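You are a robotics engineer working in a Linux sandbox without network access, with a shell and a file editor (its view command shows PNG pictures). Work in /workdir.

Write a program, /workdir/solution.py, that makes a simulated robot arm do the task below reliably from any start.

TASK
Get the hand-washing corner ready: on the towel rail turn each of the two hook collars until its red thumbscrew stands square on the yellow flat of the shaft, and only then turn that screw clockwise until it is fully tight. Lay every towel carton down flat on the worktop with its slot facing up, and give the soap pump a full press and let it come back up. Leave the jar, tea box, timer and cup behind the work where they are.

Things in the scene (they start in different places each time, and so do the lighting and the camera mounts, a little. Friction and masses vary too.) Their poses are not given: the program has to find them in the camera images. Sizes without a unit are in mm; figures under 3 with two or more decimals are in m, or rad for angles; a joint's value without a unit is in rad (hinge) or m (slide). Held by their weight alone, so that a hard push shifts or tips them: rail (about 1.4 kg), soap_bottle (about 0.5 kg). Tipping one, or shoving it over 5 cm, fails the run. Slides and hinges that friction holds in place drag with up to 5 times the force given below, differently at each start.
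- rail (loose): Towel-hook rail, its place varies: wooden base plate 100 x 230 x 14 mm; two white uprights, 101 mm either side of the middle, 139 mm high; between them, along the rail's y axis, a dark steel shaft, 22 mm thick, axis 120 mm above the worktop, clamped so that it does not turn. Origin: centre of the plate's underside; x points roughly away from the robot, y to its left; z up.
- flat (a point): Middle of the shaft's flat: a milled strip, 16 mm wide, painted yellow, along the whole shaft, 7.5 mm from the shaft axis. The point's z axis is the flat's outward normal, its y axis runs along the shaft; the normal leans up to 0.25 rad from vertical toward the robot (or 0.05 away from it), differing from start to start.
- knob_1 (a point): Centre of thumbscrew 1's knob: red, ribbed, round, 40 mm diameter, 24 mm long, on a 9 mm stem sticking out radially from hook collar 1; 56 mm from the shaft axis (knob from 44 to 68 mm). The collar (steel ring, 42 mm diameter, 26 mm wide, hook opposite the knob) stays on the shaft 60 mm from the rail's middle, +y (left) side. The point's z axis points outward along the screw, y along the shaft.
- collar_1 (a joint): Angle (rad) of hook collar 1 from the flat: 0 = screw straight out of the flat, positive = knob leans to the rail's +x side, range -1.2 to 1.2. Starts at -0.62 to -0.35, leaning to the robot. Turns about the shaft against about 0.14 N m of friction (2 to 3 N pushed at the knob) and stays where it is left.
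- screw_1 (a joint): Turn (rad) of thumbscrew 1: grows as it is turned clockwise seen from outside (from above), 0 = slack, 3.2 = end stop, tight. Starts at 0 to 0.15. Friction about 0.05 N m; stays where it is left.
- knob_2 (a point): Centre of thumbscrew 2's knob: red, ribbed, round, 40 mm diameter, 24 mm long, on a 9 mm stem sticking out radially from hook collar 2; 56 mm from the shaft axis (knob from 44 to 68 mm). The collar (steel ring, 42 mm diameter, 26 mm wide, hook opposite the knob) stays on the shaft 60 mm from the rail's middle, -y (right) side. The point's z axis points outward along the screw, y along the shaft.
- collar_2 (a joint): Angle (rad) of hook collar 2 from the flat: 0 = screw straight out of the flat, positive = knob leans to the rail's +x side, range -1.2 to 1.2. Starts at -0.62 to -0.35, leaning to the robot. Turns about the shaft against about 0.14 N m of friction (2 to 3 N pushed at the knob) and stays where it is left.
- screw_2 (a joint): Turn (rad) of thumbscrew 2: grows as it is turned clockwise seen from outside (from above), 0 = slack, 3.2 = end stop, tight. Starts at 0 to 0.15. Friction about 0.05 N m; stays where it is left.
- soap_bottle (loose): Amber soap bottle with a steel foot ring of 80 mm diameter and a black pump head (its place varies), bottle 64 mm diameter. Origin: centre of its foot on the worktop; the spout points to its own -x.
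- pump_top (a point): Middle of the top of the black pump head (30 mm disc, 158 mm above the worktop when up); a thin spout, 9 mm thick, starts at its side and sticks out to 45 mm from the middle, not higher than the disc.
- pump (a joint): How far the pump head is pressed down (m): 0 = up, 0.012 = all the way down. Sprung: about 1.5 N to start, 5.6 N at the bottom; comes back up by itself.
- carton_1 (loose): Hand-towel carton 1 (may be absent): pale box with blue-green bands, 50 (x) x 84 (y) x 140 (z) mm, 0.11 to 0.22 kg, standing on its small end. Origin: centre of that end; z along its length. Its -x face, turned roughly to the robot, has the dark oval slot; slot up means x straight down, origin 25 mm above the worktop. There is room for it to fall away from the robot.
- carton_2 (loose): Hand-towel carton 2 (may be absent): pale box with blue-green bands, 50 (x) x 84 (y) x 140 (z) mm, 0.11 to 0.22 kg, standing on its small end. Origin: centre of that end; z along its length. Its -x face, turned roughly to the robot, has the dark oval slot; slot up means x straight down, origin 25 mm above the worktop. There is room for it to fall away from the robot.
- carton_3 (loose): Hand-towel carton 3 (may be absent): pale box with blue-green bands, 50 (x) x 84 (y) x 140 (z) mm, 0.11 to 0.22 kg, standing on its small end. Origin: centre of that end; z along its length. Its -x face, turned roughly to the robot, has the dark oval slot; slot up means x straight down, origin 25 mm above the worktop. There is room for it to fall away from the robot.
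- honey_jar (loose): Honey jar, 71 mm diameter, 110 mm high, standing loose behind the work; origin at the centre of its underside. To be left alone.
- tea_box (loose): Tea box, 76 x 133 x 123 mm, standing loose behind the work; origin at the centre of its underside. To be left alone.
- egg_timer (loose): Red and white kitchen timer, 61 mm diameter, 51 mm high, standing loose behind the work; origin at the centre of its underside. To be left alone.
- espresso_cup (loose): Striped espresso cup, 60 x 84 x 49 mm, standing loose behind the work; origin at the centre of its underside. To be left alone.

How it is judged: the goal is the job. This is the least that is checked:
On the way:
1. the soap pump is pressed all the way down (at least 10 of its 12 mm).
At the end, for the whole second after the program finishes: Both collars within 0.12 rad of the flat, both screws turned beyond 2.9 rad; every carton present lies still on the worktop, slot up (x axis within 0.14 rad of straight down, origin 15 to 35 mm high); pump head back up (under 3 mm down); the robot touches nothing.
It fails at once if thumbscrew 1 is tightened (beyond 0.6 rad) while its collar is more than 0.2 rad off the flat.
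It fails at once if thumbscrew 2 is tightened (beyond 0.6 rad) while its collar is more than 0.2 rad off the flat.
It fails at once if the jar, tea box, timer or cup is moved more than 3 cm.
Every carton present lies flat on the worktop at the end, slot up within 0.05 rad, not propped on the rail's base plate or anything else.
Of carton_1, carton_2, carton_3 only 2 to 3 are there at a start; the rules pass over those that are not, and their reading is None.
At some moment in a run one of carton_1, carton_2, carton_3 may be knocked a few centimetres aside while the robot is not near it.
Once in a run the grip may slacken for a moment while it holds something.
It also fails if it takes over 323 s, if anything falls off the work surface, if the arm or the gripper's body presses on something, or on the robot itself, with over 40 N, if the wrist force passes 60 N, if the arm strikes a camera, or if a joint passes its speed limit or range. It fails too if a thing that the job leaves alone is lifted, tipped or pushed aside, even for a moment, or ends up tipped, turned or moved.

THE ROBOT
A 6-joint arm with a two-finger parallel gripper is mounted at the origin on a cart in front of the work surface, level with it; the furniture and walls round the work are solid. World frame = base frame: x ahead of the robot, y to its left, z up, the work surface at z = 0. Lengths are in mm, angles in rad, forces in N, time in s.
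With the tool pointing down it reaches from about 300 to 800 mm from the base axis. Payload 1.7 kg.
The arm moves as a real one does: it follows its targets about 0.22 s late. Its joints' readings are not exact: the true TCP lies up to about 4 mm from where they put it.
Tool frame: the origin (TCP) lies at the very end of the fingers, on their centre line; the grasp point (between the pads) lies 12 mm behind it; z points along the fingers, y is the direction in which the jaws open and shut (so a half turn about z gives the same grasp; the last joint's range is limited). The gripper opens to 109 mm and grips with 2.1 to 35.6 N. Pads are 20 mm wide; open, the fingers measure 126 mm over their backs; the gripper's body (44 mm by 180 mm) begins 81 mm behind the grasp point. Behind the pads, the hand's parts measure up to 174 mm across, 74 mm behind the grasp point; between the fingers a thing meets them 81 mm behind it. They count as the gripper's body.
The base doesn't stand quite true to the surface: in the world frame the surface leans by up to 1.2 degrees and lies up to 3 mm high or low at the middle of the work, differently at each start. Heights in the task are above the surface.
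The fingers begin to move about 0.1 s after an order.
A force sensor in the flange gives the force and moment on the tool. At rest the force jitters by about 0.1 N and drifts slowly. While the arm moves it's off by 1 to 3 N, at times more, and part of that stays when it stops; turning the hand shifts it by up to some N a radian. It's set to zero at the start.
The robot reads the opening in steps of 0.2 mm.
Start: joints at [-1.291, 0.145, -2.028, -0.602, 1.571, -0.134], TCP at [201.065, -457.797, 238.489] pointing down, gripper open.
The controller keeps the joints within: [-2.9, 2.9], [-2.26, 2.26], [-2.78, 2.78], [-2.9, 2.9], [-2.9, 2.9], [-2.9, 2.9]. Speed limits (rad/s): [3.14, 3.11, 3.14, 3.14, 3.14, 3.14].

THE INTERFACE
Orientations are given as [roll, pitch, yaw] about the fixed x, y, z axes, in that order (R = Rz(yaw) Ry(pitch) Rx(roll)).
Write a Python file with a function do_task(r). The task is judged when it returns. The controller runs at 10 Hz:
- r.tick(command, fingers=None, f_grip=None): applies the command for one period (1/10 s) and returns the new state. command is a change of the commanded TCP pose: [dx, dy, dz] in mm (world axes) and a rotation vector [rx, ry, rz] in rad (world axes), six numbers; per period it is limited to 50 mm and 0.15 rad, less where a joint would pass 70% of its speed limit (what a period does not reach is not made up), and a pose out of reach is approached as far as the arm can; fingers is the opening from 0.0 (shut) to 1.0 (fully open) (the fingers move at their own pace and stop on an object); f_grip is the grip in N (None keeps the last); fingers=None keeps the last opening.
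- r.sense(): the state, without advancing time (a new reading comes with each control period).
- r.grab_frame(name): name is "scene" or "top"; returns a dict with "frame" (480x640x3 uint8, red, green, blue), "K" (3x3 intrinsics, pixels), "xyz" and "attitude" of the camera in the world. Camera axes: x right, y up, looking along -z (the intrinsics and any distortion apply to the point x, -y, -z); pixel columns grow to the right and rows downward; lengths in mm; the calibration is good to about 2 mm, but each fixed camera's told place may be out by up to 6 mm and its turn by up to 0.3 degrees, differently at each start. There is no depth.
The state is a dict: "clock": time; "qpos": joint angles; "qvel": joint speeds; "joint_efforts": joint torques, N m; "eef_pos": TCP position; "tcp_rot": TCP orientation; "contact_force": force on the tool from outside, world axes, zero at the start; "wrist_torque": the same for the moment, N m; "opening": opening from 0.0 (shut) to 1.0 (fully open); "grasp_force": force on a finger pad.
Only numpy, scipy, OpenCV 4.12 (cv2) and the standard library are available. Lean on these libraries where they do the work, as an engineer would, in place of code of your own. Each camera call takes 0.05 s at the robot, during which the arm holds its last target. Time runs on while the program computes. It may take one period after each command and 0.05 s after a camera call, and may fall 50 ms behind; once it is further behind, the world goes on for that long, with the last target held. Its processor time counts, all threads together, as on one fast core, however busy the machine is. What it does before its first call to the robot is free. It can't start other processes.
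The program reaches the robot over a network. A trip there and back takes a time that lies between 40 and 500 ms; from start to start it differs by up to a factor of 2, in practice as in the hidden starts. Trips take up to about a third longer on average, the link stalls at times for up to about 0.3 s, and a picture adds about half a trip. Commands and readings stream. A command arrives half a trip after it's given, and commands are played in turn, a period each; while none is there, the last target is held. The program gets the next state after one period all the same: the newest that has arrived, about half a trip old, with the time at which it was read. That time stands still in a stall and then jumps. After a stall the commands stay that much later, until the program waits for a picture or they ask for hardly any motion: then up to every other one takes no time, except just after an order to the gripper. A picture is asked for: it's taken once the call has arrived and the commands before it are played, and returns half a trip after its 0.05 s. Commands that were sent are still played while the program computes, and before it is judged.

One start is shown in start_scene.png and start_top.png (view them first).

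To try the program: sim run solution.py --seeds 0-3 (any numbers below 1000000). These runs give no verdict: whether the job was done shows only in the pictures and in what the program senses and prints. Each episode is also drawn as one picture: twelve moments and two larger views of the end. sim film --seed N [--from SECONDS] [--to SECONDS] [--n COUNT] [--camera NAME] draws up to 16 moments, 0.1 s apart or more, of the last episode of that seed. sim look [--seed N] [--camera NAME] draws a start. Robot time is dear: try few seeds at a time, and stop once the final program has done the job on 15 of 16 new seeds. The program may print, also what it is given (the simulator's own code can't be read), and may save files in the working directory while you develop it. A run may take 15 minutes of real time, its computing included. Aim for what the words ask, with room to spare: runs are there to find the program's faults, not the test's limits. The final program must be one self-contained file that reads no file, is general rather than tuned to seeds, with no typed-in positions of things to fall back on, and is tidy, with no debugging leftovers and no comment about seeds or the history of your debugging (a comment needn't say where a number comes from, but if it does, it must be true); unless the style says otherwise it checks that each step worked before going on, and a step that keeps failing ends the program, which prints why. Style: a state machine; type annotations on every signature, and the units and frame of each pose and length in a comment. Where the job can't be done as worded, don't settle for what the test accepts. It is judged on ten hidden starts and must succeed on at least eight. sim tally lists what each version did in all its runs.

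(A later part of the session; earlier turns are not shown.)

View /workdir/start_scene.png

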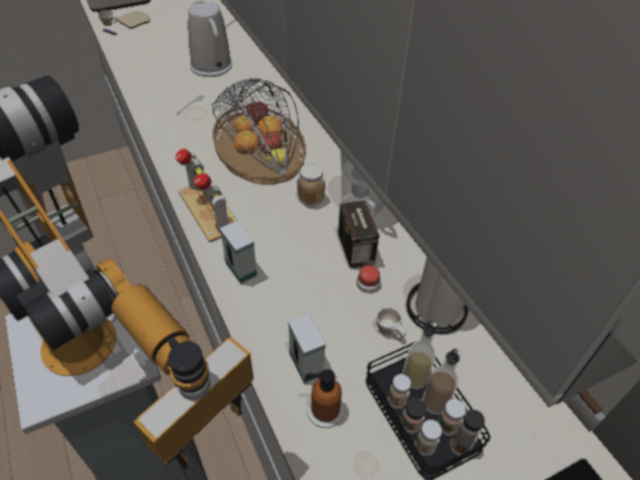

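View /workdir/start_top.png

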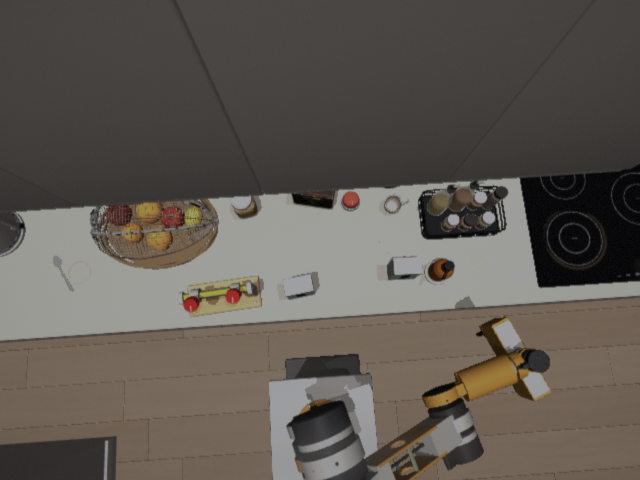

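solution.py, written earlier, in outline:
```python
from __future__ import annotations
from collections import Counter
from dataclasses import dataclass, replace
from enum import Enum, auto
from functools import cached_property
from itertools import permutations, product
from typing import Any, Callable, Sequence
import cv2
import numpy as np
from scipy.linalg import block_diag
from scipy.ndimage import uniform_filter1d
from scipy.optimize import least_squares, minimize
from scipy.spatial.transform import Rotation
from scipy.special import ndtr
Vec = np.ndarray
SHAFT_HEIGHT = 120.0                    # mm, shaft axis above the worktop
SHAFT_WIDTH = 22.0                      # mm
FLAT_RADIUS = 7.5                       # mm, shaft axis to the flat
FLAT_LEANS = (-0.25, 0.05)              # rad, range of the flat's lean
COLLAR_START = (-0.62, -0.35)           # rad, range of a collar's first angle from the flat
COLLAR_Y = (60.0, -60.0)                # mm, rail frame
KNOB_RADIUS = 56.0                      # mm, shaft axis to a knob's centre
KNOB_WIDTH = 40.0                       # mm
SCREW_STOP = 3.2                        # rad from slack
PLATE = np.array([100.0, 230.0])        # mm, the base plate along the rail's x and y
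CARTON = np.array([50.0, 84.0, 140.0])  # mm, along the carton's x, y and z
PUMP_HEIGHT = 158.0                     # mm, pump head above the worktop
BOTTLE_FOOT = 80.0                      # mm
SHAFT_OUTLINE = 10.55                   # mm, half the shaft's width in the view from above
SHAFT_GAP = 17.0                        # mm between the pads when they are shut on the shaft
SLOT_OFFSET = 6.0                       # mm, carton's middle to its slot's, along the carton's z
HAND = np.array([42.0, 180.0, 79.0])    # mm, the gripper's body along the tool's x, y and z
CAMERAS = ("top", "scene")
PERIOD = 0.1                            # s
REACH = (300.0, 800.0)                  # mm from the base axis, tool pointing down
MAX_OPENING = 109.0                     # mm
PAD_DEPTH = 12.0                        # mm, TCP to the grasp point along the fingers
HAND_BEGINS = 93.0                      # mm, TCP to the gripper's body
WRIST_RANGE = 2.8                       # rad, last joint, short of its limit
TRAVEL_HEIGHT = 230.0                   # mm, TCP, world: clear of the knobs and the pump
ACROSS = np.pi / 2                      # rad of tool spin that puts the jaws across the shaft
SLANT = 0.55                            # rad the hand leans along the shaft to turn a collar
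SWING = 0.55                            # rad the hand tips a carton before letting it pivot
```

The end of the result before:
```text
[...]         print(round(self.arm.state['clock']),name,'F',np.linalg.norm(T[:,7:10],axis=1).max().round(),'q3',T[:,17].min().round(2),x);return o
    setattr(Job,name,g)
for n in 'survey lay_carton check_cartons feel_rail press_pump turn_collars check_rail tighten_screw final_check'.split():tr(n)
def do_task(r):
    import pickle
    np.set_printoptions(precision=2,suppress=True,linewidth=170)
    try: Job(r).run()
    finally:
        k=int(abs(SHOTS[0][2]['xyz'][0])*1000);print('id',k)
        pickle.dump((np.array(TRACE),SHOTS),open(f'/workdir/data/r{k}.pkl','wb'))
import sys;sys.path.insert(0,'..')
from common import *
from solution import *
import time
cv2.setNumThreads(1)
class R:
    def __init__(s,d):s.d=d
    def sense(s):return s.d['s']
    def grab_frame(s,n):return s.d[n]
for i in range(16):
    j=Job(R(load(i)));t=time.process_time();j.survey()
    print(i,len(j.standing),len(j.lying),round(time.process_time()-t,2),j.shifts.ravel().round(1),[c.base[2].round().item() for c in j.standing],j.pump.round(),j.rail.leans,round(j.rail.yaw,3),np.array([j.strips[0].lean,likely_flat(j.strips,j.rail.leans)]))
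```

```bash
cd /workdir; sed -n 798,894p solution.py; ls -la data | tail -40; sim tally
```

```bash
cd /workdir; cat > dev/ly.py <<'E'
import sys;sys.path.insert(0,'..')
import pickle,cv2,numpy as np
from solution import *
T,S=pickle.load(open('../data/r244771.pkl','rb'))
print([(round(s[0]),s[1]) for s in S])
v=View(S[4][2],S[4][3])
step=1.5
plane=level_grid(CARTON[0],step)
rgb=v.sample(v.rgb,plane);light=rgb.mean(axis=2)
sur=cv2.morphologyEx(light,cv2.MORPH_CLOSE,np.ones((31,31)))
out=[rgb[...,::-1].clip(0,255)]+[np.dstack([(light<t*sur)*255]*3) for t in(.7,.55)]
cv2.imwrite('ly.png',np.vstack(out).astype(np.uint8))
E
cd dev; python3 ly.py
```

View /workdir/dev/ly.png

```text
        while state is not State.DONE:
            visits[state] += 1
            if visits[state] > MOST_VISITS.get(state, np.inf):
                print(f"Stopped: {state.name} keeps failing, as the pictures never show it done.")
                return
            try:
                state = steps[state]()
            except StepFailed as failure:
                failures[state] += 1
                self.arm.back_off()
                if failures[state] > MOST_FAILURES:
                    print(f"Stopped: {state.name} keeps failing: {failure}.")
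                    return
                print(f"{state.name} failed, trying again: {failure}.")
                state = AFTER_FAILURE.get(state, state)
        print(f"Done: {len(self.lying)} cartons lie slot up; pump pressed and released; "
              f"collars {np.round(self.rail.leans - self.flat, 3)} rad from the flat (lean {self.flat:.3f}); "
              f"screws at {[round(screw.turn, 2) for screw in self.screws]} rad, "
              f"end stops felt: {[screw.stop_felt for screw in self.screws]}.")

    # -------- looking

    def picture(self, camera: int) -> View:
        return View(self.robot.grab_frame(CAMERAS[camera]), self.shifts[camera])

    def look(self) -> list[View]:
        """The view from above and the slanting one, with the arm out of the way."""
        if np.linalg.norm(self.arm.target_pos - self.park[0]) > 15.0:
            self.arm.travel(*self.park)
            self.arm.move(*self.park, within=10.0)
        return [self.picture(camera) for camera in range(len(CAMERAS))]

    def for_arm(self, seen: Vec) -> Vec:
        """Where the arm will find a seen point (mm, world) between its start and the rail."""
        share = (seen[1] - self.park[0][1]) / (self.rail.centre[1] - self.park[0][1])
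        return seen + np.clip(share, 0.4, 1.0) * self.felt * [1.0, 1.0, 0.0]

    def see_rail(self, views: Sequence[View]) -> tuple[Rail, Strip]:
        """Update the rail from the views; returns it as seen, without the felt correction."""
        seen, strip = find_rail(views, self.flat)
        self.rail = replace(seen, centre=seen.centre + self.felt)
        return seen, strip

    def see_cartons(self, views: Sequence[View]) -> None:
        self.lying = find_lying(views)
        taken = [self.plate(), self.bottle()] + [carton.footprint() for carton in self.lying]
        self.standing = [carton for carton in find_standing(views)
                         if all(carton.footprint().gap(box) > -15.0 for box in taken)][:3 - len(self.lying)]
        self.carton_count = max(self.carton_count, len(self.standing) + len(self.lying))

    def survey(self) -> State:
        """Make the camera above agree with the hand and the other one with it; find everything."""
        views = self.look()

        def correct(camera: int, shift: Vec) -> None:
            """Add shift (mm, world) to a camera's place."""
            self.shifts[camera] += shift
            views[camera].origin += shift

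        correct(0, -hand_offset(views[0], self.arm.pos, self.arm.rot))
        rail = find_rail(views, self.flat)[0]
        misses = [views[1].miss(pixels[1], rail.knob(k)) for k, pixels in enumerate(find_knobs(views))]
        correct(1, np.mean(misses, axis=0))
        self.strips = [self.see_rail(views)[1]]
        self.pump = find_pump(views)
        self.see_cartons(views)
        # A knock can topple a standing carton off the worktop, so the cartons come first.
        return State.LAY_CARTON if self.standing else State.CHECK_CARTONS

    # -------- cartons

    def plate(self) -> Box:
        return Box((self.rail.centre - self.felt)[:2], PLATE, self.rail.yaw)

    def bottle(self) -> Box:
        return Box(self.pump[:2], np.full(2, BOTTLE_FOOT), 0.0)

    def other_cartons(self, carton: Carton) -> list[Box]:
        return [other.footprint() for other in self.standing + self.lying if other is not carton]

    def plan_bed(self, carton: Carton) -> Carton:
        """Where to lay a standing carton: over its own place, straightened, clear of its neighbours."""
        boxes = [self.plate(), self.bottle()] + self.other_cartons(carton)

        def bed(aside: float, turn: float) -> Carton:
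            """The carton laid aside (mm) to its left, turned by turn (rad)."""
            offset = rot_z(carton.yaw + turn).apply([CARTON[0] / 2, aside, 0.0])
            return Carton(carton.base * [1, 1, 0] + offset, carton.yaw + turn, lying=True)

        def cost(choice: tuple[float, float]) -> float:
            place = bed(*choice)
            crowding = sum(max(0.0, 45.0 - place.footprint().gap(box)) ** 2 for box in boxes)
            return crowding + 0.3 * choice[0] ** 2 + 300.0 * choice[1] ** 2 + 3000.0 * place.yaw ** 2

        return bed(*min(product(np.linspace(-24.0, 24.0, 7), np.linspace(-0.5, 0.5, 11)), key=cost))

    def lay_carton(self) -> State:
total 191884
drwxr-xr-x 2 agent agent     4096 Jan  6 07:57 .
drwxr-xr-x 5 agent agent     4096 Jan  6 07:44 ..
-rw-r--r-- 1 agent agent  1844535 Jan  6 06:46 g257964.pkl
-rw-r--r-- 1 agent agent  1844535 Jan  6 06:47 g258992.pkl
-rw-r--r-- 1 agent agent  1844535 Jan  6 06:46 g262208.pkl
-rw-r--r-- 1 agent agent  1844535 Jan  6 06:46 g268852.pkl
-rw-r--r-- 1 agent agent  1844535 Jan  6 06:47 g270660.pkl
-rw-r--r-- 1 agent agent  1844535 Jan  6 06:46 g272697.pkl
-rw-r--r-- 1 agent agent  1844535 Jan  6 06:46 g276795.pkl
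-rw-r--r-- 1 agent agent  1844535 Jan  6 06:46 g280928.pkl
-rw-r--r-- 1 agent agent  1844535 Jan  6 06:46 g283773.pkl
-rw-r--r-- 1 agent agent  1844535 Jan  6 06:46 g288959.pkl
-rw-r--r-- 1 agent agent  1844535 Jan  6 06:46 g296266.pkl
-rw-r--r-- 1 agent agent  1844535 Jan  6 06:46 g300368.pkl
-rw-r--r-- 1 agent agent  1844535 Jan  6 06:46 g304286.pkl
-rw-r--r-- 1 agent agent  1844535 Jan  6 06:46 g312305.pkl
-rw-r--r-- 1 agent agent  1844535 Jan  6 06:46 g314207.pkl
-rw-r--r-- 1 agent agent  1844535 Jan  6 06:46 g318806.pkl
-rw-r--r-- 1 agent agent 14987306 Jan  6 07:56 r244771.pkl
-rw-r--r-- 1 agent agent 15933606 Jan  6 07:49 r248747.pkl
-rw-r--r-- 1 agent agent 15944526 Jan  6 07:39 r262208.pkl
-rw-r--r-- 1 agent agent 15921174 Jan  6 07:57 r268840.pkl
-rw-r--r-- 1 agent agent 12242150 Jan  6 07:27 r268852.pkl
-rw-r--r-- 1 agent agent 14996714 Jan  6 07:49 r280034.pkl
-rw-r--r-- 1 agent agent 14987642 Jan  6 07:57 r284141.pkl
-rw-r--r-- 1 agent agent 15930078 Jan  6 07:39 r288959.pkl
-rw-r--r-- 1 agent agent 14993858 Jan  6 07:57 r295727.pkl
-rw-r--r-- 1 agent agent 14100478 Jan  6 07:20 r296266.pkl
-rw-r--r-- 1 agent agent 16857394 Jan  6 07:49 r301030.pkl
version 1, dev/grab.py: 1 runs, on seeds 0; peak wrist force 0 N, highest fall 0 mm, largest shift of a thing to be left alone 0 mm
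version 2, dev/grab.py: 16 runs, on seeds 0-15; peak wrist force 0 N, highest fall 0 mm, largest shift of a thing to be left alone 0 mm
version 3, dev/kin.py: 1 runs, on seeds 0; peak wrist force 1 N, highest fall 0 mm, largest shift of a thing to be left alone 0 mm
version 4, dev/e1.py: 1 runs, on seeds 0; peak wrist force 14 N, highest fall 589 mm, largest shift of a thing to be left alone 0 mm
version 5, dev/e2.py: 1 runs, on seeds 5; peak wrist force 12 N, highest fall 0 mm, largest shift of a thing to be left alone 0 mm
version 6, dev/full.py: 1 runs, on seeds 0; peak wrist force 27 N, highest fall 0 mm, largest shift of a thing to be left alone 0 mm
version 7, dev/e3.py: 1 runs, on seeds 3; peak wrist force 26 N, highest fall 0 mm, largest shift of a thing to be left alone 0 mm
version 8, dev/e3.py: 1 runs, on seeds 11; peak wrist force 19 N, highest fall 0 mm, largest shift of a thing to be left alone 0 mm
version 9, dev/full.py: 2 runs, on seeds 9,11; peak wrist force 23 N, highest fall 0 mm, largest shift of a thing to be left alone 0 mm
version 10, dev/full.py: 4 runs, on seeds 100-103; peak wrist force 31 N, highest fall 0 mm, largest shift of a thing to be left alone 0 mm
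version 11, dev/full.py: 4 runs, on seeds 103-106; peak wrist force 29 N, highest fall 0 mm, largest shift of a thing to be left alone 0 mm
The program as it stands hasn't run.
```

```text
[(0, 0), (0, 1), (3, 1), (10, 1), (19, 0), (19, 1), (51, 0), (51, 1), (98, 0), (98, 1), (123, 0), (123, 1), (146, 0), (146, 1), (146, 0), (146, 1)]
```

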